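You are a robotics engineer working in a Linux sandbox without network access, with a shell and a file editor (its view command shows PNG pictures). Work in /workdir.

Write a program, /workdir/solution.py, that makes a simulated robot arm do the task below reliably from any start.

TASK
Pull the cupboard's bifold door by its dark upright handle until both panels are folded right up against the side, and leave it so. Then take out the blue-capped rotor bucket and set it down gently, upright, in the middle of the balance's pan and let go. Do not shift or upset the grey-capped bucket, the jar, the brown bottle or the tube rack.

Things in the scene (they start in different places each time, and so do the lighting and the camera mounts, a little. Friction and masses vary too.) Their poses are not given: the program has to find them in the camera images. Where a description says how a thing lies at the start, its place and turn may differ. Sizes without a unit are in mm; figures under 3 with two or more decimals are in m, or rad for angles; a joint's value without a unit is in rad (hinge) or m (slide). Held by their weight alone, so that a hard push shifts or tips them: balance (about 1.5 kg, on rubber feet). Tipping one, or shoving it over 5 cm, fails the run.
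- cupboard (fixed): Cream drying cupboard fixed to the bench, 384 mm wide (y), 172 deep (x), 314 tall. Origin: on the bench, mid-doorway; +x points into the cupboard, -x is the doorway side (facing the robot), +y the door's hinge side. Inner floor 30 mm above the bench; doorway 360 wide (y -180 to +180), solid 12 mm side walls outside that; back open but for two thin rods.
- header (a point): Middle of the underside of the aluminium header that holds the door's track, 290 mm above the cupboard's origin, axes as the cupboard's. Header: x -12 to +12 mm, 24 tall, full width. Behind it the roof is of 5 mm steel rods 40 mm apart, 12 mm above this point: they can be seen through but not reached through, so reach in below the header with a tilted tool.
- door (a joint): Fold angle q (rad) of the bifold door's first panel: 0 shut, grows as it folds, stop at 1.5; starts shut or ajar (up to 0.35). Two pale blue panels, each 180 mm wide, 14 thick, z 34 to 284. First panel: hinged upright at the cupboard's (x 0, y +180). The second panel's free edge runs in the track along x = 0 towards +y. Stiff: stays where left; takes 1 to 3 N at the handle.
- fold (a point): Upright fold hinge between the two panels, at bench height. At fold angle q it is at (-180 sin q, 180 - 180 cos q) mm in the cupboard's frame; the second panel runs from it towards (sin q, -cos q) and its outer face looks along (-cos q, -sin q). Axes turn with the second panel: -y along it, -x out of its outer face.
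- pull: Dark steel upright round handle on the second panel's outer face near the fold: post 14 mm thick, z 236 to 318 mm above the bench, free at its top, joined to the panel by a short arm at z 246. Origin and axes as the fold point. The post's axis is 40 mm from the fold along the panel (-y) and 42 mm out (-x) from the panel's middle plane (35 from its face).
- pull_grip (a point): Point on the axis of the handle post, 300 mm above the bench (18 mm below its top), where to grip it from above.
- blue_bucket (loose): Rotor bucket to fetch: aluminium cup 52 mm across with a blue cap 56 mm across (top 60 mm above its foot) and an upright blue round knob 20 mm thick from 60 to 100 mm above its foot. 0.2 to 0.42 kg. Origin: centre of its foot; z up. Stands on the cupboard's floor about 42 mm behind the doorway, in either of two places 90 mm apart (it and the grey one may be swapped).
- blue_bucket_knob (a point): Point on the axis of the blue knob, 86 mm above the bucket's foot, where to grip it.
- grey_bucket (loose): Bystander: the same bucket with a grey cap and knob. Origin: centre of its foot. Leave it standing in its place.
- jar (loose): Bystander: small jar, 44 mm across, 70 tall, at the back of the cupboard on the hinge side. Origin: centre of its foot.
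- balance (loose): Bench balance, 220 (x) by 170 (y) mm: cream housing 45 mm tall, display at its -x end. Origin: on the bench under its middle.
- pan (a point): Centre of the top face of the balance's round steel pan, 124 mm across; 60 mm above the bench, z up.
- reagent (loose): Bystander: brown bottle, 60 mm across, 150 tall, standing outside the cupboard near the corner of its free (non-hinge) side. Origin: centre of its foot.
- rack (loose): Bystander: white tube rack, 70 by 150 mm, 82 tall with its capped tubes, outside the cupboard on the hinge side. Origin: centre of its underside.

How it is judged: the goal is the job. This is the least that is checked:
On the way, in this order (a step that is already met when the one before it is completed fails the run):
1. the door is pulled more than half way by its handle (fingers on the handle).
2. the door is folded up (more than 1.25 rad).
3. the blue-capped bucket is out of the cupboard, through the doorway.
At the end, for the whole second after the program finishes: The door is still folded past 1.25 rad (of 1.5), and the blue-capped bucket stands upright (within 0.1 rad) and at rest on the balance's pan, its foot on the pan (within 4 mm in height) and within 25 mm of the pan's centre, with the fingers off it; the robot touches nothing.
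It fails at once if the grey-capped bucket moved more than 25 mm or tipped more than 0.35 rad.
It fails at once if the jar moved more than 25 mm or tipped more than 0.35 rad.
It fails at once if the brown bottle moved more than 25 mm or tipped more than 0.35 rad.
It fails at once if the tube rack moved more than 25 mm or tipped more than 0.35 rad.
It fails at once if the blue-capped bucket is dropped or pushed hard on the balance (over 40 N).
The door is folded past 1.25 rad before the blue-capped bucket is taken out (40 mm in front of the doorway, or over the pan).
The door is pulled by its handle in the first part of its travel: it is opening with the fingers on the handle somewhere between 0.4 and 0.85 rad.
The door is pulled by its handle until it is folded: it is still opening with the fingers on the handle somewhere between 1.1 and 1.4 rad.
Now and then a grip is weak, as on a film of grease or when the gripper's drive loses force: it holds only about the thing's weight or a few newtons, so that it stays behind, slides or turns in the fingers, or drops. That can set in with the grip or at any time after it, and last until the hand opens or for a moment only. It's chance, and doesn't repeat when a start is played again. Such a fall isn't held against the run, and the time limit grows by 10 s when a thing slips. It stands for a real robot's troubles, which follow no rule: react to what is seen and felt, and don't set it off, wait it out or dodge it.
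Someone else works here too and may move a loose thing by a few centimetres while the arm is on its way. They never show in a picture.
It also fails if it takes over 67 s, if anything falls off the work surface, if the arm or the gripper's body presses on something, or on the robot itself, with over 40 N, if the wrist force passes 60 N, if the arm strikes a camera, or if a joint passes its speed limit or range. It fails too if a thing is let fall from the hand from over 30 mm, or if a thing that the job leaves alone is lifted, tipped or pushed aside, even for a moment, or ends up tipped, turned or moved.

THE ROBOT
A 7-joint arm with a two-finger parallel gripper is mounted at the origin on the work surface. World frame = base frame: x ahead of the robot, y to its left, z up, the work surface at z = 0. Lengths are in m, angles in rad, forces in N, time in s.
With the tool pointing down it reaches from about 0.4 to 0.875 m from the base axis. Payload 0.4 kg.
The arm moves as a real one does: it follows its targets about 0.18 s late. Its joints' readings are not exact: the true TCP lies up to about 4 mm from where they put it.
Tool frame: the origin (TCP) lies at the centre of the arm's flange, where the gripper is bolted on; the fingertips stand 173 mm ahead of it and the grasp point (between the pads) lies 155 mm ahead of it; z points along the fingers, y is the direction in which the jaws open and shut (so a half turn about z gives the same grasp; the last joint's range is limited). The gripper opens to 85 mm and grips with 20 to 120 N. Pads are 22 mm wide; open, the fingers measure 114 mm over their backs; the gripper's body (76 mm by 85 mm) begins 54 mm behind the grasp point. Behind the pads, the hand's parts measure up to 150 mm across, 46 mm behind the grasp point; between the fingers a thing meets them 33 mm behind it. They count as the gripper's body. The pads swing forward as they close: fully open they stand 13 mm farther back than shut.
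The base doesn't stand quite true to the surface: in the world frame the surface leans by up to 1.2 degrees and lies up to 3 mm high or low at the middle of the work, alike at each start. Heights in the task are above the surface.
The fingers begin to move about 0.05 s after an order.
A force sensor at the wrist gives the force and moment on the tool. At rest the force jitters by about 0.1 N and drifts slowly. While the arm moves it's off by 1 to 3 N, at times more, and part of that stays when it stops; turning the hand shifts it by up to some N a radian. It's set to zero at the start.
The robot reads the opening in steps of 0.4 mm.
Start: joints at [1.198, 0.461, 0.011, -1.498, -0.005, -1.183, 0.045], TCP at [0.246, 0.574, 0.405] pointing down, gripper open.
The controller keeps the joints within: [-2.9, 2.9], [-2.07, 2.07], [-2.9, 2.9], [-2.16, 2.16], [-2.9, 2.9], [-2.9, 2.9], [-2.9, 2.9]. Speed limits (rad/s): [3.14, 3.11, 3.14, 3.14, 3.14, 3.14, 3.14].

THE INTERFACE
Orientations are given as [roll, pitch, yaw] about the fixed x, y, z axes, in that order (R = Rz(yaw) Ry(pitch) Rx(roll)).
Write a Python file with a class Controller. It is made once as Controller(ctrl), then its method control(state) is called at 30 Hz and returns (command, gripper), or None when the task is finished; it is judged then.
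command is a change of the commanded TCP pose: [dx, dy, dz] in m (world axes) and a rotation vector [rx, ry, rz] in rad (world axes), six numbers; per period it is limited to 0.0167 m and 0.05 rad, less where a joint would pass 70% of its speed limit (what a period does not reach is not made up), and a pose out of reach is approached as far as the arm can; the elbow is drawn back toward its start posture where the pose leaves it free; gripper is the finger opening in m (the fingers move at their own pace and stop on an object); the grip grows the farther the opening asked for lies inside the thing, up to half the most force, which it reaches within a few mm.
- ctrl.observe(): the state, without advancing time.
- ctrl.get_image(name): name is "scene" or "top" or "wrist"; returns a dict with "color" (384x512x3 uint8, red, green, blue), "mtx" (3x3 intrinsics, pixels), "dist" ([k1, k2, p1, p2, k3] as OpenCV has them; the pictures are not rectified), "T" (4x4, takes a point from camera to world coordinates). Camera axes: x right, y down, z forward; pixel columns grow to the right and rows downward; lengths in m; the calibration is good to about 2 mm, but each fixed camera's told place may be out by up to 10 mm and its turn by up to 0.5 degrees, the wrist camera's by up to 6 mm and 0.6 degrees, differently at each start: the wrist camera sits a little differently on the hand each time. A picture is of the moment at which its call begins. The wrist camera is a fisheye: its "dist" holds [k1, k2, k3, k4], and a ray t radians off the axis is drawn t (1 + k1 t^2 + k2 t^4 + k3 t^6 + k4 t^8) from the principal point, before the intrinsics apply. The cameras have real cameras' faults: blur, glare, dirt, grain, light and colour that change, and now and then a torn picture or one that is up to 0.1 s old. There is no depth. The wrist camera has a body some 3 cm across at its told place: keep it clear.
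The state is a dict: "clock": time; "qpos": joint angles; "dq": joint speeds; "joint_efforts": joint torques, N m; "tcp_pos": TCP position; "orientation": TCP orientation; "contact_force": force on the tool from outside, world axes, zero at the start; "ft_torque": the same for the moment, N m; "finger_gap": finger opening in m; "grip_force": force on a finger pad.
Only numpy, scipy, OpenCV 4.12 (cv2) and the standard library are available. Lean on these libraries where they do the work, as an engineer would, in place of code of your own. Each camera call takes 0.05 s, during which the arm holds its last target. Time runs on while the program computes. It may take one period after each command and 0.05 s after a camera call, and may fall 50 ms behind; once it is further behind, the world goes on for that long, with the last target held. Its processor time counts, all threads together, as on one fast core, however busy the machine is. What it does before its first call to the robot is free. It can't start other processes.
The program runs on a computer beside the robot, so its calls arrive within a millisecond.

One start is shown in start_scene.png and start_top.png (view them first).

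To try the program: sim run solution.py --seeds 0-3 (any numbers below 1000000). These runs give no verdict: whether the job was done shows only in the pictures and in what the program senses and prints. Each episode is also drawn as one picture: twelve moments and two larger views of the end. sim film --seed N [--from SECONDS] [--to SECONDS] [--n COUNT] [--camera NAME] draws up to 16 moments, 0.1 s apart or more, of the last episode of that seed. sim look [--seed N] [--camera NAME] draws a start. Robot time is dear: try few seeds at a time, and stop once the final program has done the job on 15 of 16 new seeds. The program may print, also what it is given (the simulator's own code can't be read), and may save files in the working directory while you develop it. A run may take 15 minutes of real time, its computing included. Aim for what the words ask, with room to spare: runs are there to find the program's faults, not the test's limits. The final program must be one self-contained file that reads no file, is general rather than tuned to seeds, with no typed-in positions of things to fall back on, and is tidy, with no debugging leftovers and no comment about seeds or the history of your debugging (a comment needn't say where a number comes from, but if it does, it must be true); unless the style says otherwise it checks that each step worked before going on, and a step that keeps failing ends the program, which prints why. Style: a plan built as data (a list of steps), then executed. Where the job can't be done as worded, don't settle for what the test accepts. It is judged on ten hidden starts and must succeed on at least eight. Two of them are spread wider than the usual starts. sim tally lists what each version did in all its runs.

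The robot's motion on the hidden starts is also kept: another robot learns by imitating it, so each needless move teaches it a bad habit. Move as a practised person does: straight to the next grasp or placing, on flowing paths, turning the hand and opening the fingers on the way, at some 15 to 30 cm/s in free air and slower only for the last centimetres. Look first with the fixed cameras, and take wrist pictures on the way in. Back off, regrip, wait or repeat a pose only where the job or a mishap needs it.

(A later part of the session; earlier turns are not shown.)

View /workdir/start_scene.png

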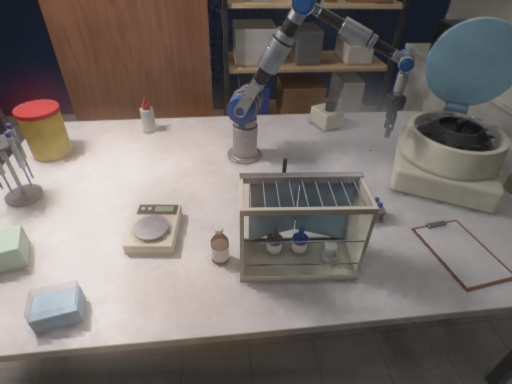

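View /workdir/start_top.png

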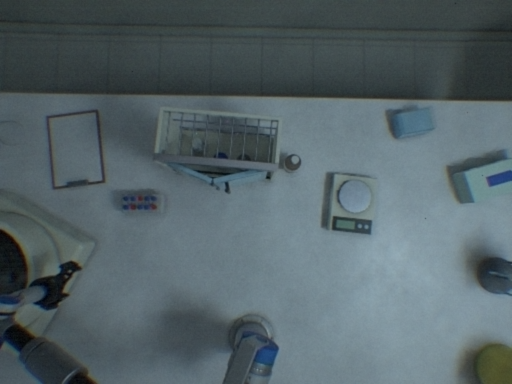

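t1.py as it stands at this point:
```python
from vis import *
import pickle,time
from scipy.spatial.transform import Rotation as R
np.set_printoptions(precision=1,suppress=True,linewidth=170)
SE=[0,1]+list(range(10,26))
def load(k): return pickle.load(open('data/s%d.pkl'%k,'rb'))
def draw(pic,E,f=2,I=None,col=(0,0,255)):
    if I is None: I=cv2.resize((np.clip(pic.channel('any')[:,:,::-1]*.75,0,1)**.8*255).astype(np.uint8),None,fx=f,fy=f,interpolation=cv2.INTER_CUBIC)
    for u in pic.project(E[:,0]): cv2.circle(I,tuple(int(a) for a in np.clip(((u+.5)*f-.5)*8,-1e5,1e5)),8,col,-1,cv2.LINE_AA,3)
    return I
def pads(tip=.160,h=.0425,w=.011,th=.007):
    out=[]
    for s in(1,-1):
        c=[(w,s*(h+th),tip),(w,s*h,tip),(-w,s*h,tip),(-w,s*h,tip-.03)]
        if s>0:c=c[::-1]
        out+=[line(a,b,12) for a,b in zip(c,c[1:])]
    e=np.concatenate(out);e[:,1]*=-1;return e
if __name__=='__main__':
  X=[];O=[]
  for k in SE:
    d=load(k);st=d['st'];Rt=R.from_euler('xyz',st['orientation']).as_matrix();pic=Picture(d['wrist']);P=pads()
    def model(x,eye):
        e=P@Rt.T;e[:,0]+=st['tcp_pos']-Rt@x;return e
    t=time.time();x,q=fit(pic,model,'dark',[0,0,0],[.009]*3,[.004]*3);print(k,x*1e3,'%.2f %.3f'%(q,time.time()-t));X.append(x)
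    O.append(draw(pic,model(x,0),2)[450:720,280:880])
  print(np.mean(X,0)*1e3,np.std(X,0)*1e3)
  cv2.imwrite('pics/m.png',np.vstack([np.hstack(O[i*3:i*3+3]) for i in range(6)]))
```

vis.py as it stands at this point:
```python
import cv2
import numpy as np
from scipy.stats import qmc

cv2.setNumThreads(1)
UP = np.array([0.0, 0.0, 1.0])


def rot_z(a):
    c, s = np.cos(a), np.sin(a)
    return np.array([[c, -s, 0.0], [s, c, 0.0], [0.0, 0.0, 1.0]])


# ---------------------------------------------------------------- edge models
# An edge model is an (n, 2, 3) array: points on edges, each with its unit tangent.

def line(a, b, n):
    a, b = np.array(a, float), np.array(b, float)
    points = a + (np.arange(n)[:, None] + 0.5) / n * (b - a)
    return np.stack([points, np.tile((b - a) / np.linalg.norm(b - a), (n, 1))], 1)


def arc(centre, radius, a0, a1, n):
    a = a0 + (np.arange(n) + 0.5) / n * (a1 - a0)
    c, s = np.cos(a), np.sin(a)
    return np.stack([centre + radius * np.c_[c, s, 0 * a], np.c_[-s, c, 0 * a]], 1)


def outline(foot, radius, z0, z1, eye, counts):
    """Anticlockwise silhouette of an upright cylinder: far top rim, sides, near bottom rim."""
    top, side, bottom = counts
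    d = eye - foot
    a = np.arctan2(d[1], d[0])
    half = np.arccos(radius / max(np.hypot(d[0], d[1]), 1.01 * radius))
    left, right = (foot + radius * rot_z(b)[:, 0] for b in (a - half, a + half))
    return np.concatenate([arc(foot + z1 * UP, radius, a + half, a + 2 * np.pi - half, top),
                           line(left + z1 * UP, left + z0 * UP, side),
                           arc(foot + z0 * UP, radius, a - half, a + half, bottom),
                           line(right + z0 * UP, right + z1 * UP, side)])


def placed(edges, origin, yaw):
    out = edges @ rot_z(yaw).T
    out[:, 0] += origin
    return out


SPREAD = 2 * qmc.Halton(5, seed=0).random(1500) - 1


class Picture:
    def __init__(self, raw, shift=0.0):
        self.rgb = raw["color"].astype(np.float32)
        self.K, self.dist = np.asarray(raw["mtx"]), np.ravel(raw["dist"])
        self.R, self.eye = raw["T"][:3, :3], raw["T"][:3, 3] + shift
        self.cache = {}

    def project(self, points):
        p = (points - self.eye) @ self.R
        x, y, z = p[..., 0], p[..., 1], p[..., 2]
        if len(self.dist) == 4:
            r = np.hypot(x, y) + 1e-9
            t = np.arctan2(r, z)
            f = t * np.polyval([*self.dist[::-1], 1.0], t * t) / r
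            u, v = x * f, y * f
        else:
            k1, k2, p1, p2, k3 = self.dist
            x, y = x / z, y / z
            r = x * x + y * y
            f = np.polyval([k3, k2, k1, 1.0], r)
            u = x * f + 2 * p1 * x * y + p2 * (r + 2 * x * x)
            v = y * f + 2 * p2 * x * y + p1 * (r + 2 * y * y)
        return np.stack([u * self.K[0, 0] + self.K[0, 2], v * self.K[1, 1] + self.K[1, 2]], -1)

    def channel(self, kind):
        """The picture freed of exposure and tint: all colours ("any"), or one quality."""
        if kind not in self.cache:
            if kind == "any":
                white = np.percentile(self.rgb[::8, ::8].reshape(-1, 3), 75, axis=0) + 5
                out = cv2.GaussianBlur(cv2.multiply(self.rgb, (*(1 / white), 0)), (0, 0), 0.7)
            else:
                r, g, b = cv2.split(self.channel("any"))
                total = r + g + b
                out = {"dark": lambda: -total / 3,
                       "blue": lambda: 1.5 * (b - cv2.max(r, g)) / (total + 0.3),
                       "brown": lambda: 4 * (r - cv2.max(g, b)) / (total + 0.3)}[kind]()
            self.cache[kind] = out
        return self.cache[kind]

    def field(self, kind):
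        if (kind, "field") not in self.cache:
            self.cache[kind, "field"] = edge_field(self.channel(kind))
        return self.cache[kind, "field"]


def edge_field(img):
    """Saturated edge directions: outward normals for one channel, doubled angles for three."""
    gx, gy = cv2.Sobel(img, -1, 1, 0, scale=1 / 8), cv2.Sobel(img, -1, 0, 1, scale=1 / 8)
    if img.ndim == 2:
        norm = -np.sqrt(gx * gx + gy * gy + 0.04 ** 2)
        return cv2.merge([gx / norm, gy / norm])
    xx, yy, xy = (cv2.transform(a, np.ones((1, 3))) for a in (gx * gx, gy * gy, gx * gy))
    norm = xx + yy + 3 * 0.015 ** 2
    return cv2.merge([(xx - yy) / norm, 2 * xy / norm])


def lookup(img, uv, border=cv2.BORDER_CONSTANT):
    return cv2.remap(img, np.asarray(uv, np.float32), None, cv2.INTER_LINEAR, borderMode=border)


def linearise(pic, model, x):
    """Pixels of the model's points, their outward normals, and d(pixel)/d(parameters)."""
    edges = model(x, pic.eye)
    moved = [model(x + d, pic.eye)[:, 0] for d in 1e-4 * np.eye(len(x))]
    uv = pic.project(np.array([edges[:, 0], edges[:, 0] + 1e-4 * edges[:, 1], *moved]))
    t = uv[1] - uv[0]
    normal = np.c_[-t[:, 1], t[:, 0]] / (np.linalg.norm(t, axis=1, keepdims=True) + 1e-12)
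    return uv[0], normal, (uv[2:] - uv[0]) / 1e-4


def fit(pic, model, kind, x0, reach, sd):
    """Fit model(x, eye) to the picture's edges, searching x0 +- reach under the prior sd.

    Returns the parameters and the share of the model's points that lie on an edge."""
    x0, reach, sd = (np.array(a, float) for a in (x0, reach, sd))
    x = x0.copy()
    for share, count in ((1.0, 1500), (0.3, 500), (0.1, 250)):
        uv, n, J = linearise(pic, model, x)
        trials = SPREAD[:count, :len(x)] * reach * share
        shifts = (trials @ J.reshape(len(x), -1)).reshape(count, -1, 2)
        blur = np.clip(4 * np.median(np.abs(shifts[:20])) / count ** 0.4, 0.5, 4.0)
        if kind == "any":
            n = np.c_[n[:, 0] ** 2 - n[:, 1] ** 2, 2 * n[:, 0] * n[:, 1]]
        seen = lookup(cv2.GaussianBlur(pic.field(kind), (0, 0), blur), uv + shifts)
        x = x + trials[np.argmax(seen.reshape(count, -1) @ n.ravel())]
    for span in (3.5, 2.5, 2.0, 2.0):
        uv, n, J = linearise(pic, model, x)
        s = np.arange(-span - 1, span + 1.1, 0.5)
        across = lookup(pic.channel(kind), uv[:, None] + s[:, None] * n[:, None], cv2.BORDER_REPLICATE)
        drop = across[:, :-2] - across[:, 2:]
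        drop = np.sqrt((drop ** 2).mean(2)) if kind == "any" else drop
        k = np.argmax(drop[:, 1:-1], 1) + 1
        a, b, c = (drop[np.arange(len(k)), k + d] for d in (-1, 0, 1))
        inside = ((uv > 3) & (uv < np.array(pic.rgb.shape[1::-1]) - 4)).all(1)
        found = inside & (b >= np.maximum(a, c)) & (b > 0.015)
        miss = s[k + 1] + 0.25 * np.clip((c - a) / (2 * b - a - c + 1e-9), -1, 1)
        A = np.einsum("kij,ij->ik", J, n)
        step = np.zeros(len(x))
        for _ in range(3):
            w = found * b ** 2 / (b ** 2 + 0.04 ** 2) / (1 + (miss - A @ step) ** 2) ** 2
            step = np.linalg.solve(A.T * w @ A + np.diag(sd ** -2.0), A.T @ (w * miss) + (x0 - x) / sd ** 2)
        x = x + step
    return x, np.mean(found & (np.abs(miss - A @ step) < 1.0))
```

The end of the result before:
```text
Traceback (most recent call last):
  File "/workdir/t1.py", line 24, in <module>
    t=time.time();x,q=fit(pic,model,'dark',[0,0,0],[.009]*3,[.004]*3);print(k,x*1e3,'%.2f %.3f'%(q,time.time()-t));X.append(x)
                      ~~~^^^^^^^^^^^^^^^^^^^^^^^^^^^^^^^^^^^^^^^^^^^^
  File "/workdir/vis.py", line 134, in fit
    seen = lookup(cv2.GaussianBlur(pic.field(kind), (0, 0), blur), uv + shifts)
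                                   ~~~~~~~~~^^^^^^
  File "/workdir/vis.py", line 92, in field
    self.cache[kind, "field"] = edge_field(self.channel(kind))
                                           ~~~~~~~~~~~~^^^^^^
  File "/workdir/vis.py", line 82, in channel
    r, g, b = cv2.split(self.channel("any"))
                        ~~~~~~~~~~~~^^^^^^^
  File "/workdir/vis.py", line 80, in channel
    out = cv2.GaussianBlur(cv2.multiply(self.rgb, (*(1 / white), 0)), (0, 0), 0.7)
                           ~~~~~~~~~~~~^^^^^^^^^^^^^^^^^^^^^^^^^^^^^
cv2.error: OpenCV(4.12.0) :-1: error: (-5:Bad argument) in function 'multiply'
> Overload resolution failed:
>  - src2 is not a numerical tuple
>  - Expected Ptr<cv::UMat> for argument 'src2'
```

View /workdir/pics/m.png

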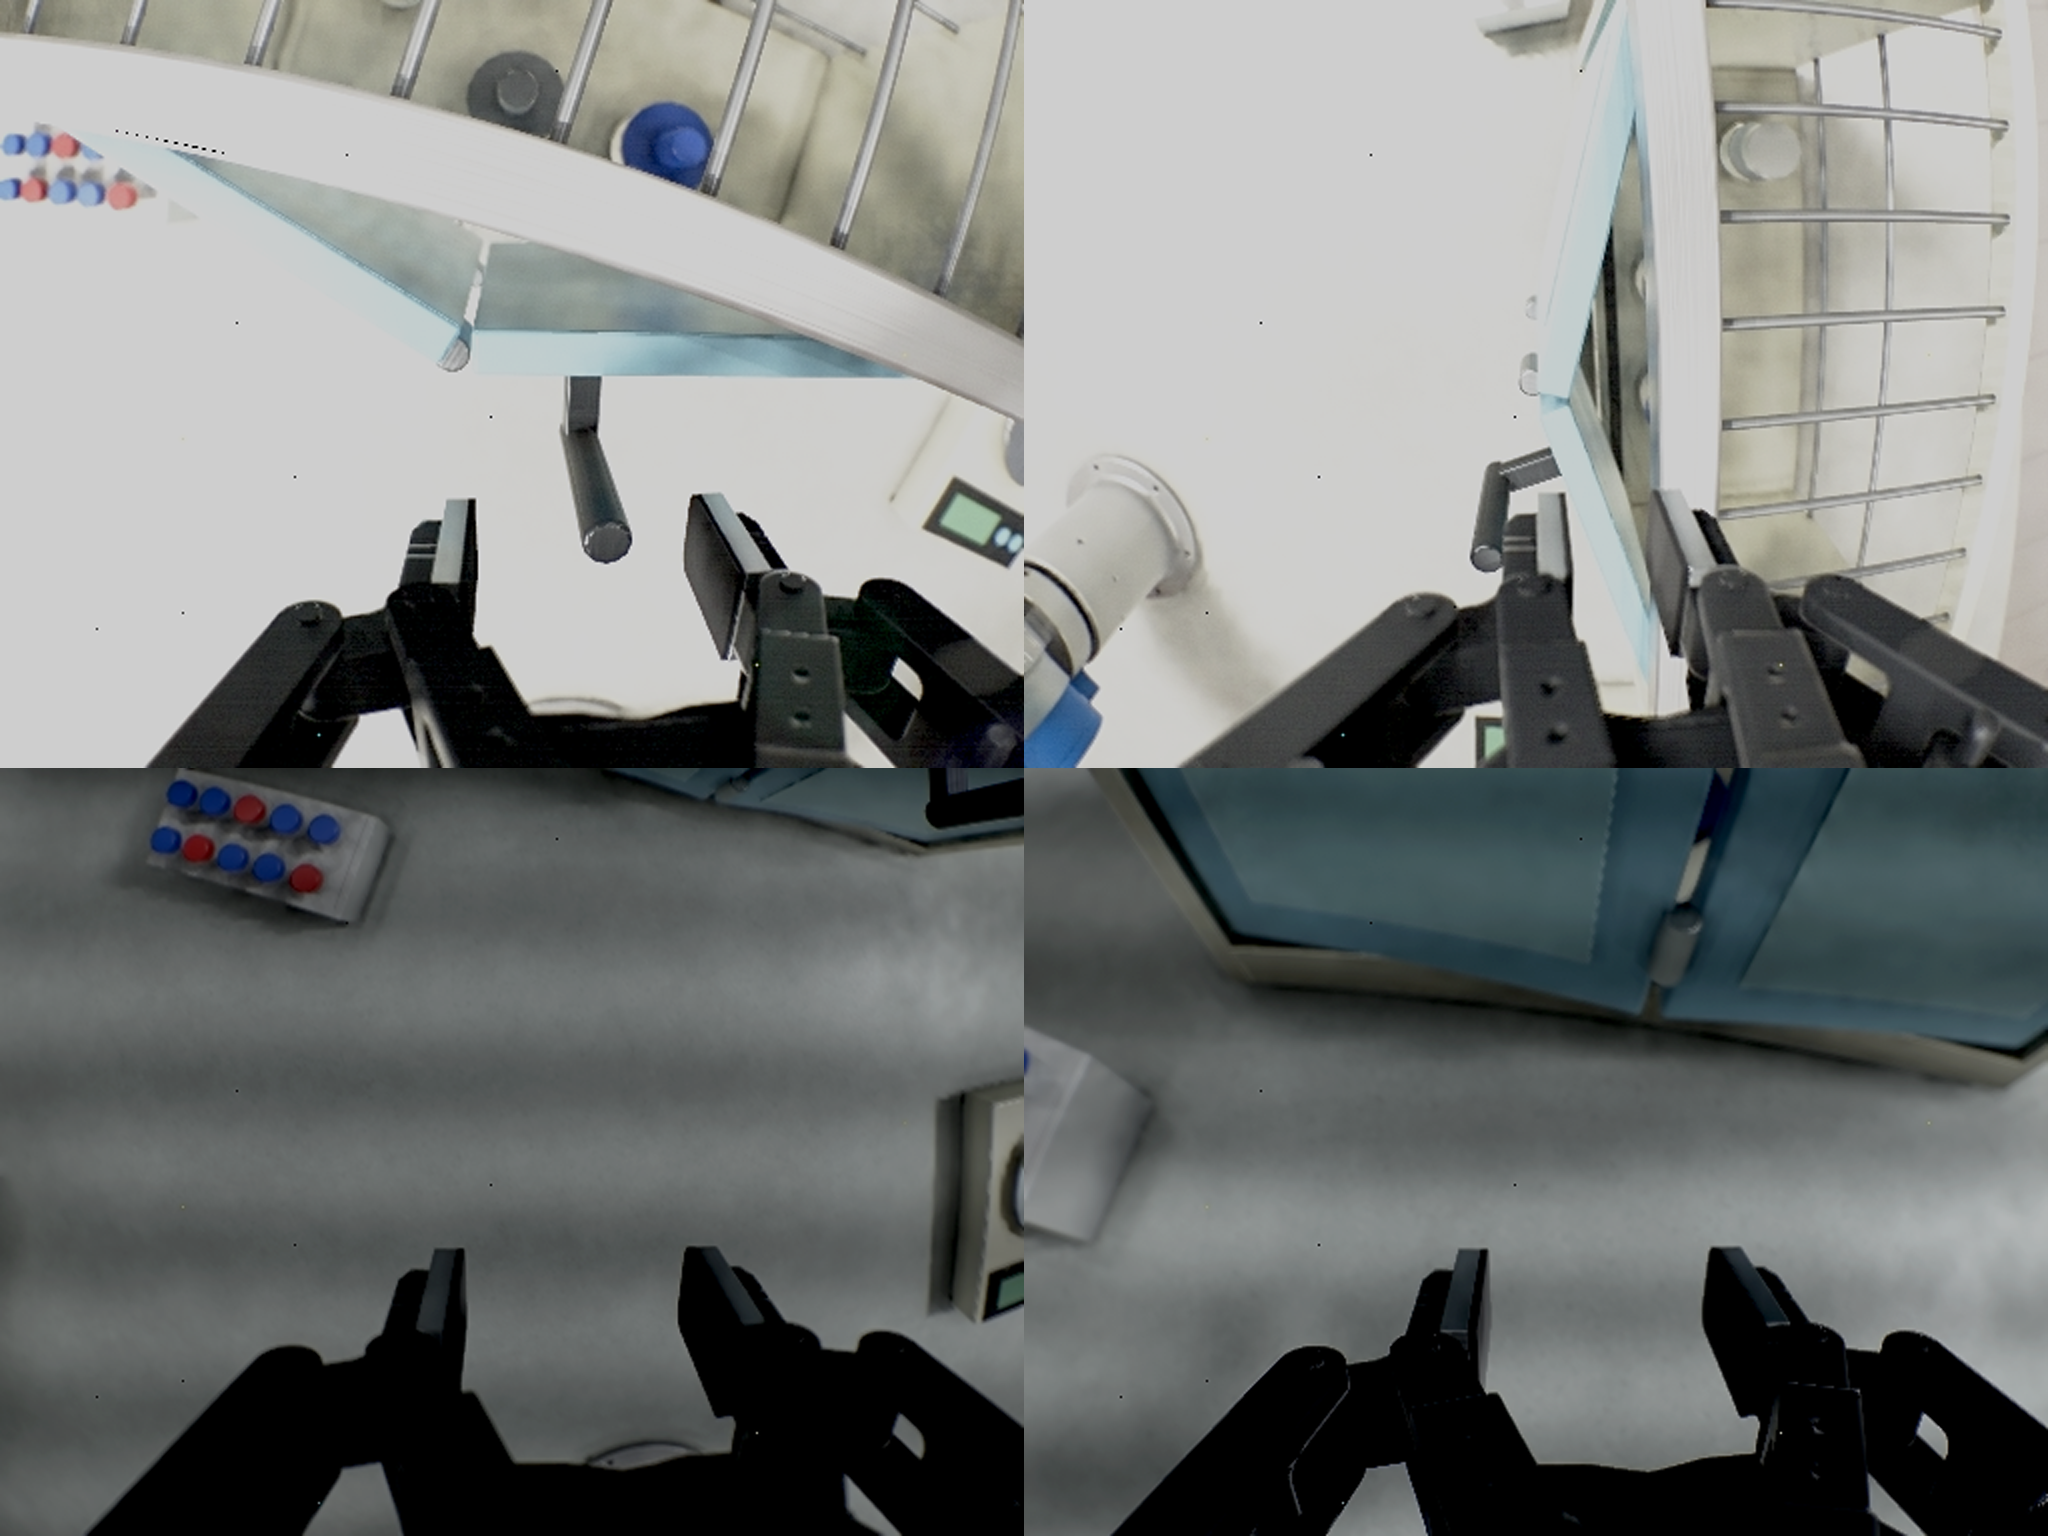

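```bash
cd /workdir; sed -i 's/cv2.multiply(self.rgb, (\*(1 \/ white), 0))/cv2.transform(self.rgb, np.diag(1 \/ white))/' vis.py; python3 t1.py
```

View /workdir/pics/m.png

```text
0 [ 4.7 -1.1  3.5] 0.60 0.022
1 [4.2 4.7 2.6] 0.67 0.017
10 [ 5.2  4.5 -0.9] 0.67 0.015
11 [ 4.8 -1.2  3.3] 0.68 0.018
12 [0.1 1.  5. ] 0.62 0.018
13 [ 1.8 -2.4  4.5] 0.56 0.011
14 [ 4.5 -0.6  2.9] 0.78 0.011
15 [-0.3  5.3  7.8] 0.65 0.010
16 [5.1 1.5 5. ] 0.61 0.011
17 [-2.5  1.2  6.5] 0.51 0.012
18 [ 5.3 -0.3  5.7] 0.61 0.012
19 [2.6 3.2 3.3] 0.67 0.013
20 [1.4 0.5 4. ] 0.76 0.013
21 [0.  0.3 3.2] 0.62 0.012
22 [ 3.9 -0.   0.1] 0.75 0.013
23 [ 3.1 -0.1  6.7] 0.62 0.012
24 [-2.6  5.1 -0.5] 0.62 0.012
25 [2.9 3.7 4.9] 0.65 0.015
[2.5 1.4 3.8] [2.5 2.3 2.3]
```

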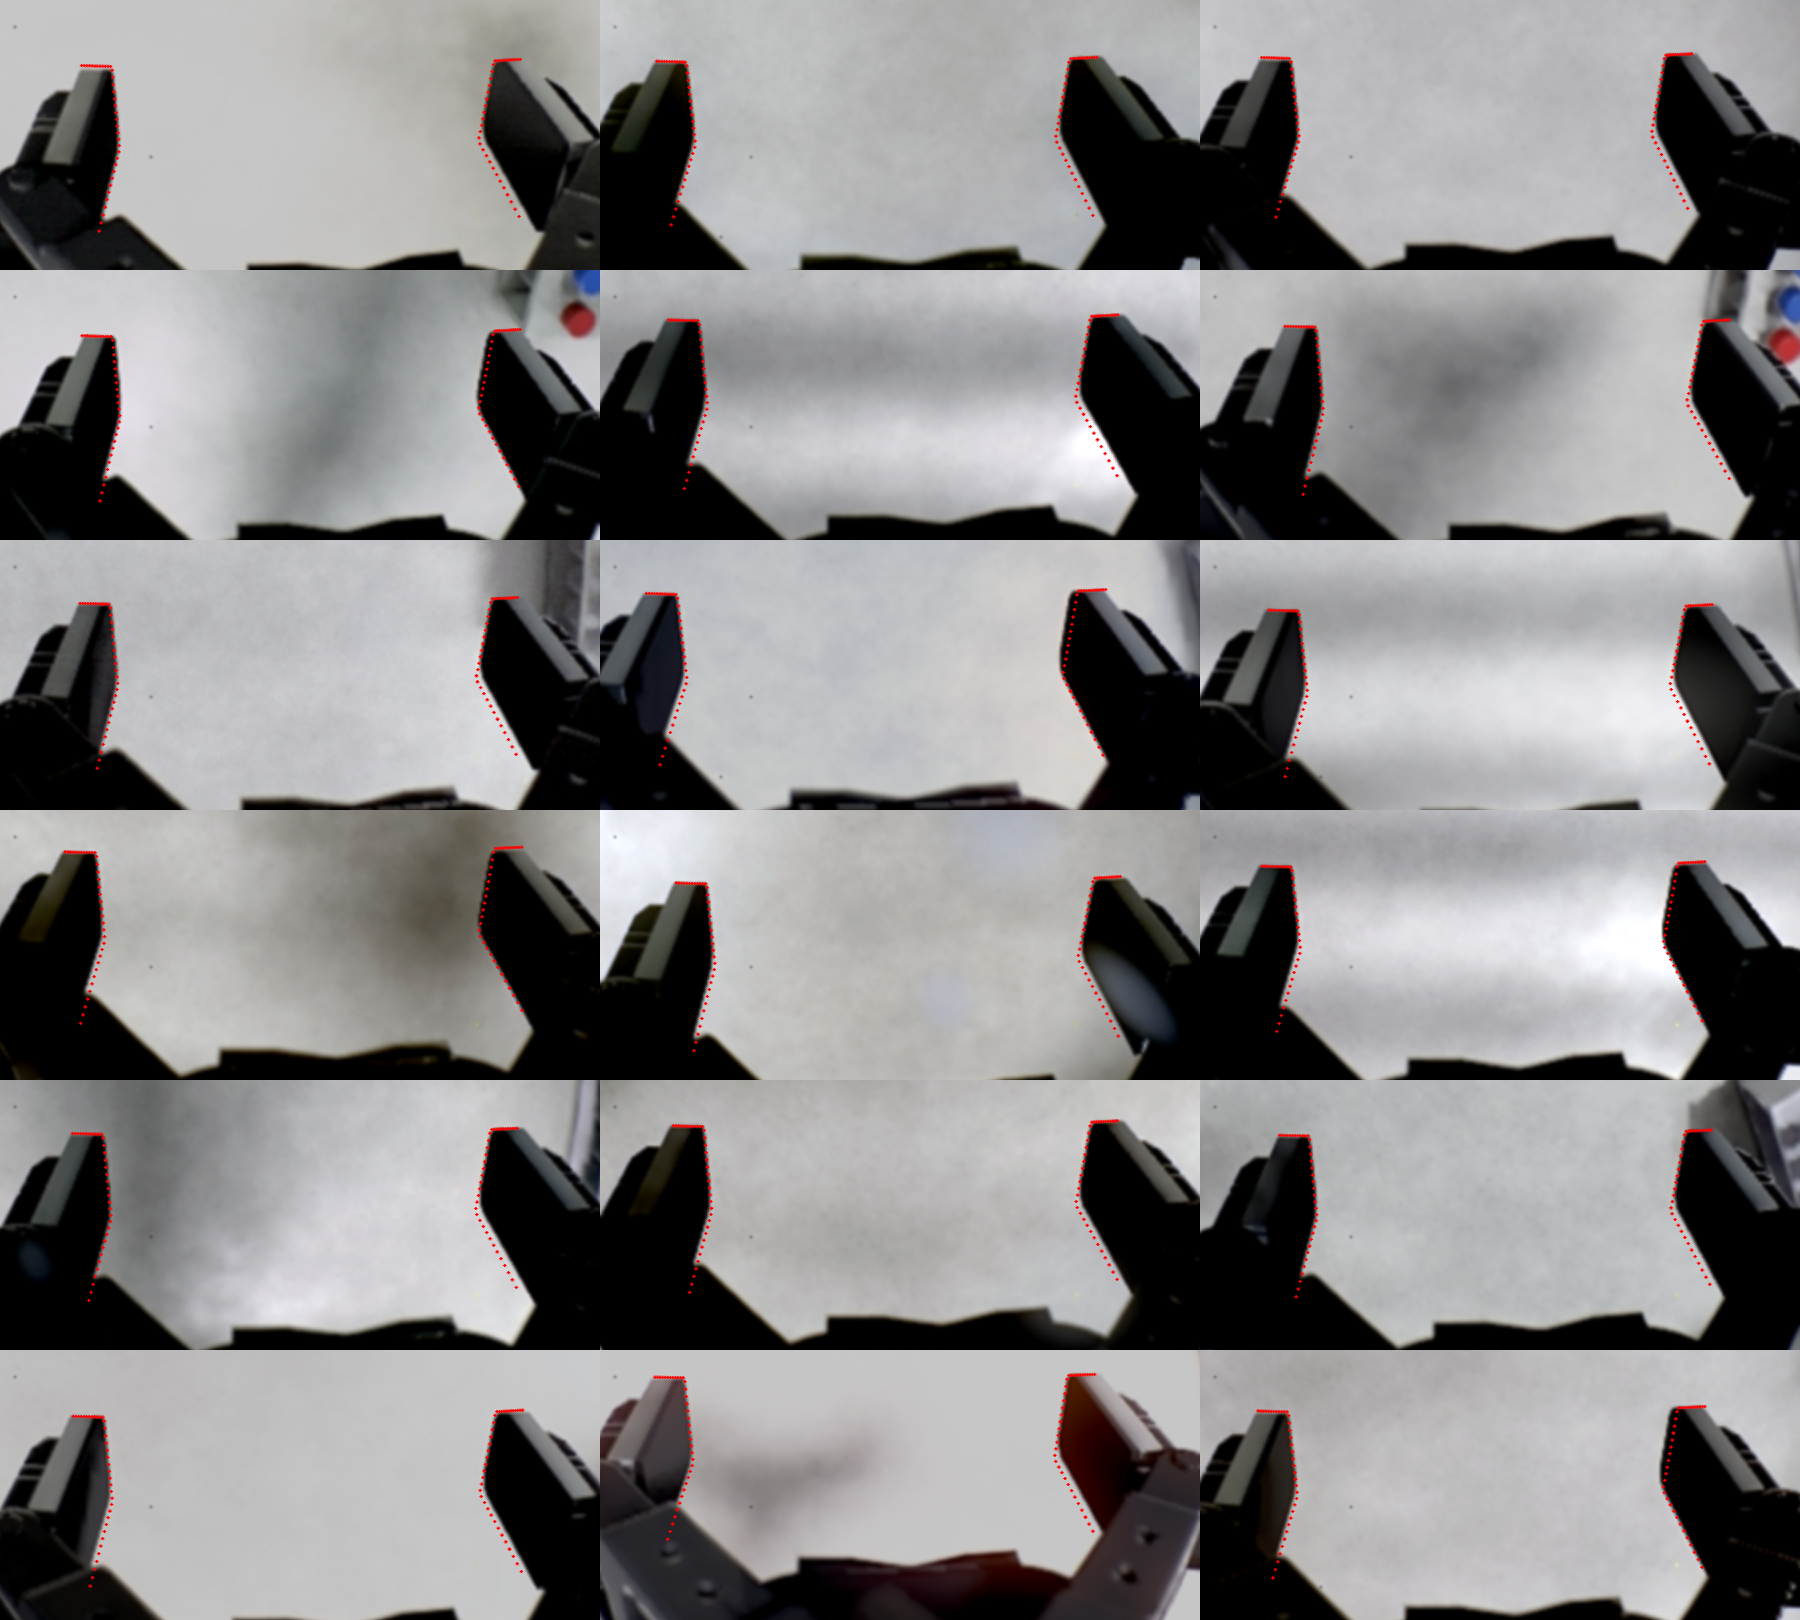

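```bash
cd /workdir; cat > t2.py <<'E'
from t1 import *
D=[load(k) for k in SE];PI=[Picture(d['wrist']) for d in D]
def pads(tip,h,w1,w2,th=.007):
    out=[]
    for s in(1,-1):
        c=[(w1,s*(h+th),tip),(w1,s*h,tip),(-w2,s*h,tip),(-w2,s*h,tip-.022)]
        if s<0:c=c[::-1]
        out+=[line(a,b,12) for a,b in zip(c,c[1:])]
    return np.concatenate(out)
def ev(*a):
    X=[];Q=[];P=pads(*a)
    for d,pic in zip(D,PI):
        st=d['st'];Rt=R.from_euler('xyz',st['orientation']).as_matrix()
        def model(x,eye):
            e=P@Rt.T;e[:,0]+=st['tcp_pos']-Rt@x;return e
        x,q=fit(pic,model,'dark',[0,0,0],[.009]*3,[.004]*3);X.append(x);Q.append(q)
    print(np.array(a)*1e3,np.mean(X,0)*1e3,np.std(X,0)*1e3,np.mean(Q).round(3),np.min(Q).round(2))
for tip in(.156,.158,.16):
  for w in(.009,.01,.011):
    for h in(.0425,.0435): ev(tip,h,w,w)
E
python3 t2.py
cat > t3.py <<'E'
from t1 import *
def door_frame(q): return np.array([-.18*np.sin(q),.18-.18*np.cos(q),0])
def cup(zt=.302,xb=.16,bw=.012):
    return np.concatenate([line((x,-.19,.314),(x,.19,.314),30) for x in(-.012,.012)]+[line((x,-.18,zt),(x,.18,zt),24) for x in(xb-bw,xb)]
    +[line((.02,y,zt),(.15,y,zt),12) for y in(-.192,-.18,.18,.192)]+[line((.03,y+e,.302),(.13,y+e,.302),4) for y in np.arange(-.16,.161,.04) for e in(-.0025,.0025)])
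def door(q,eye):
    f=door_frame(q);post=f+rot_z(q)@[-.042,-.04,0]
    return np.concatenate([outline(post,.007,.25,.318,eye,(10,12,0))]+[placed(line((x,-.015,.284),(x,-.1,.284),8),f,q) for x in(-.007,.007)]+[placed(line((x,.015,.284),(x,.1,.284),8),f,-q) for x in(-.007,.007)])
C=cup()
def model(x,eye):
    return placed(np.concatenate([C,door(x[4],rot_z(-x[3])@(eye-x[:3]))]),x[:3],x[3])
if __name__=='__main__':
  _,a=pickle.load(open('data/ex0.pkl','rb'));O=[]
  np.set_printoptions(precision=4)
  for i in(3,4,6,7,9,10,12,13):
    st=a[i][2];Rt=R.from_euler('xyz',st['orientation']).as_matrix()
    pic=Picture(a[i][1],Rt@np.array([.002,-.002,0]));t=time.time()
    x,q=fit(pic,model,'any',[.545,.105,0,-.2,.3],[.018,.018,.006,.03,.05],[.01,.01,.005,.03,.1]);print(i,x,q,time.time()-t)
    O.append(draw(pic,model(x,pic.eye),2))
  cv2.imwrite('pics/m.png',np.vstack([np.hstack([O[1],O[3]]),np.hstack([O[5],O[7]])]))
E
python3 t3.py
```

View /workdir/pics/m.png

```text
[156.   42.5   9.    9. ] [ 1.3  1.4 -1.3] [2.6 2.5 2.3] 0.772 0.68
[156.   43.5   9.    9. ] [ 2.8  1.1 -4.2] [2.7 2.6 2.3] 0.731 0.64
[156.   42.5  10.   10. ] [ 1.8  1.4 -0.8] [2.5 2.4 2.3] 0.954 0.76
[156.   43.5  10.   10. ] [ 3.6  1.1 -4. ] [2.6 2.5 2.3] 0.951 0.76
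[156.   42.5  11.   11. ] [2.3 1.7 0. ] [2.6 2.5 2.5] 0.665 0.51
[156.   43.5  11.   11. ] [ 3.7  1.2 -2.6] [2.6 2.4 2.3] 0.738 0.61
[158.   42.5   9.    9. ] [1.3 1.4 0.7] [2.6 2.5 2.3] 0.772 0.68
[158.   43.5   9.    9. ] [ 2.8  1.1 -2.2] [2.7 2.6 2.3] 0.733 0.64
[158.   42.5  10.   10. ] [1.8 1.4 1.2] [2.5 2.4 2.3] 0.958 0.76
[158.   43.5  10.   10. ] [ 3.6  1.1 -2.1] [2.6 2.5 2.3] 0.952 0.78
[158.   42.5  11.   11. ] [2.3 1.5 1.9] [2.4 2.4 2.3] 0.659 0.47
[158.   43.5  11.   11. ] [ 3.6  1.1 -0.5] [2.5 2.5 2.6] 0.733 0.61
[160.   42.5   9.    9. ] [1.3 1.4 2.7] [2.6 2.5 2.3] 0.774 0.68
[160.   43.5   9.    9. ] [ 2.8  1.1 -0.3] [2.7 2.6 2.3] 0.733 0.62
[160.   42.5  10.   10. ] [1.8 1.4 3.1] [2.5 2.5 2.3] 0.955 0.76
[160.   43.5  10.   10. ] [ 3.6  1.1 -0.1] [2.6 2.5 2.3] 0.951 0.81
[160.   42.5  11.   11. ] [2.3 1.5 4. ] [2.4 2.3 2.1] 0.663 0.47
[160.   43.5  11.   11. ] [3.6 1.1 1.5] [2.5 2.5 2.1] 0.734 0.61
3 [ 0.5368  0.0944 -0.     -0.2064  0.3053] 0.22789115646258504 0.05228281021118164
4 [ 0.5341  0.098   0.0028 -0.1962  0.2872] 0.3435374149659864 0.04356551170349121
6 [ 0.5341  0.0962 -0.0011 -0.1976  0.3035] 0.2755102040816326 0.04308509826660156
7 [ 0.5343  0.0969  0.0018 -0.1977  0.2931] 0.24489795918367346 0.04949021339416504
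9 [ 0.5338  0.0963  0.0035 -0.1977  0.2902] 0.2857142857142857 0.04227256774902344
10 [ 0.5345  0.0958  0.0058 -0.1938  0.2868] 0.38095238095238093 0.04146575927734375
12 [ 0.5322  0.0978  0.005  -0.1895  0.2864] 0.336734693877551 0.03651738166809082
13 [ 0.5322  0.0991  0.0076 -0.1907  0.2821] 0.2789115646258503 0.0424954891204834
```

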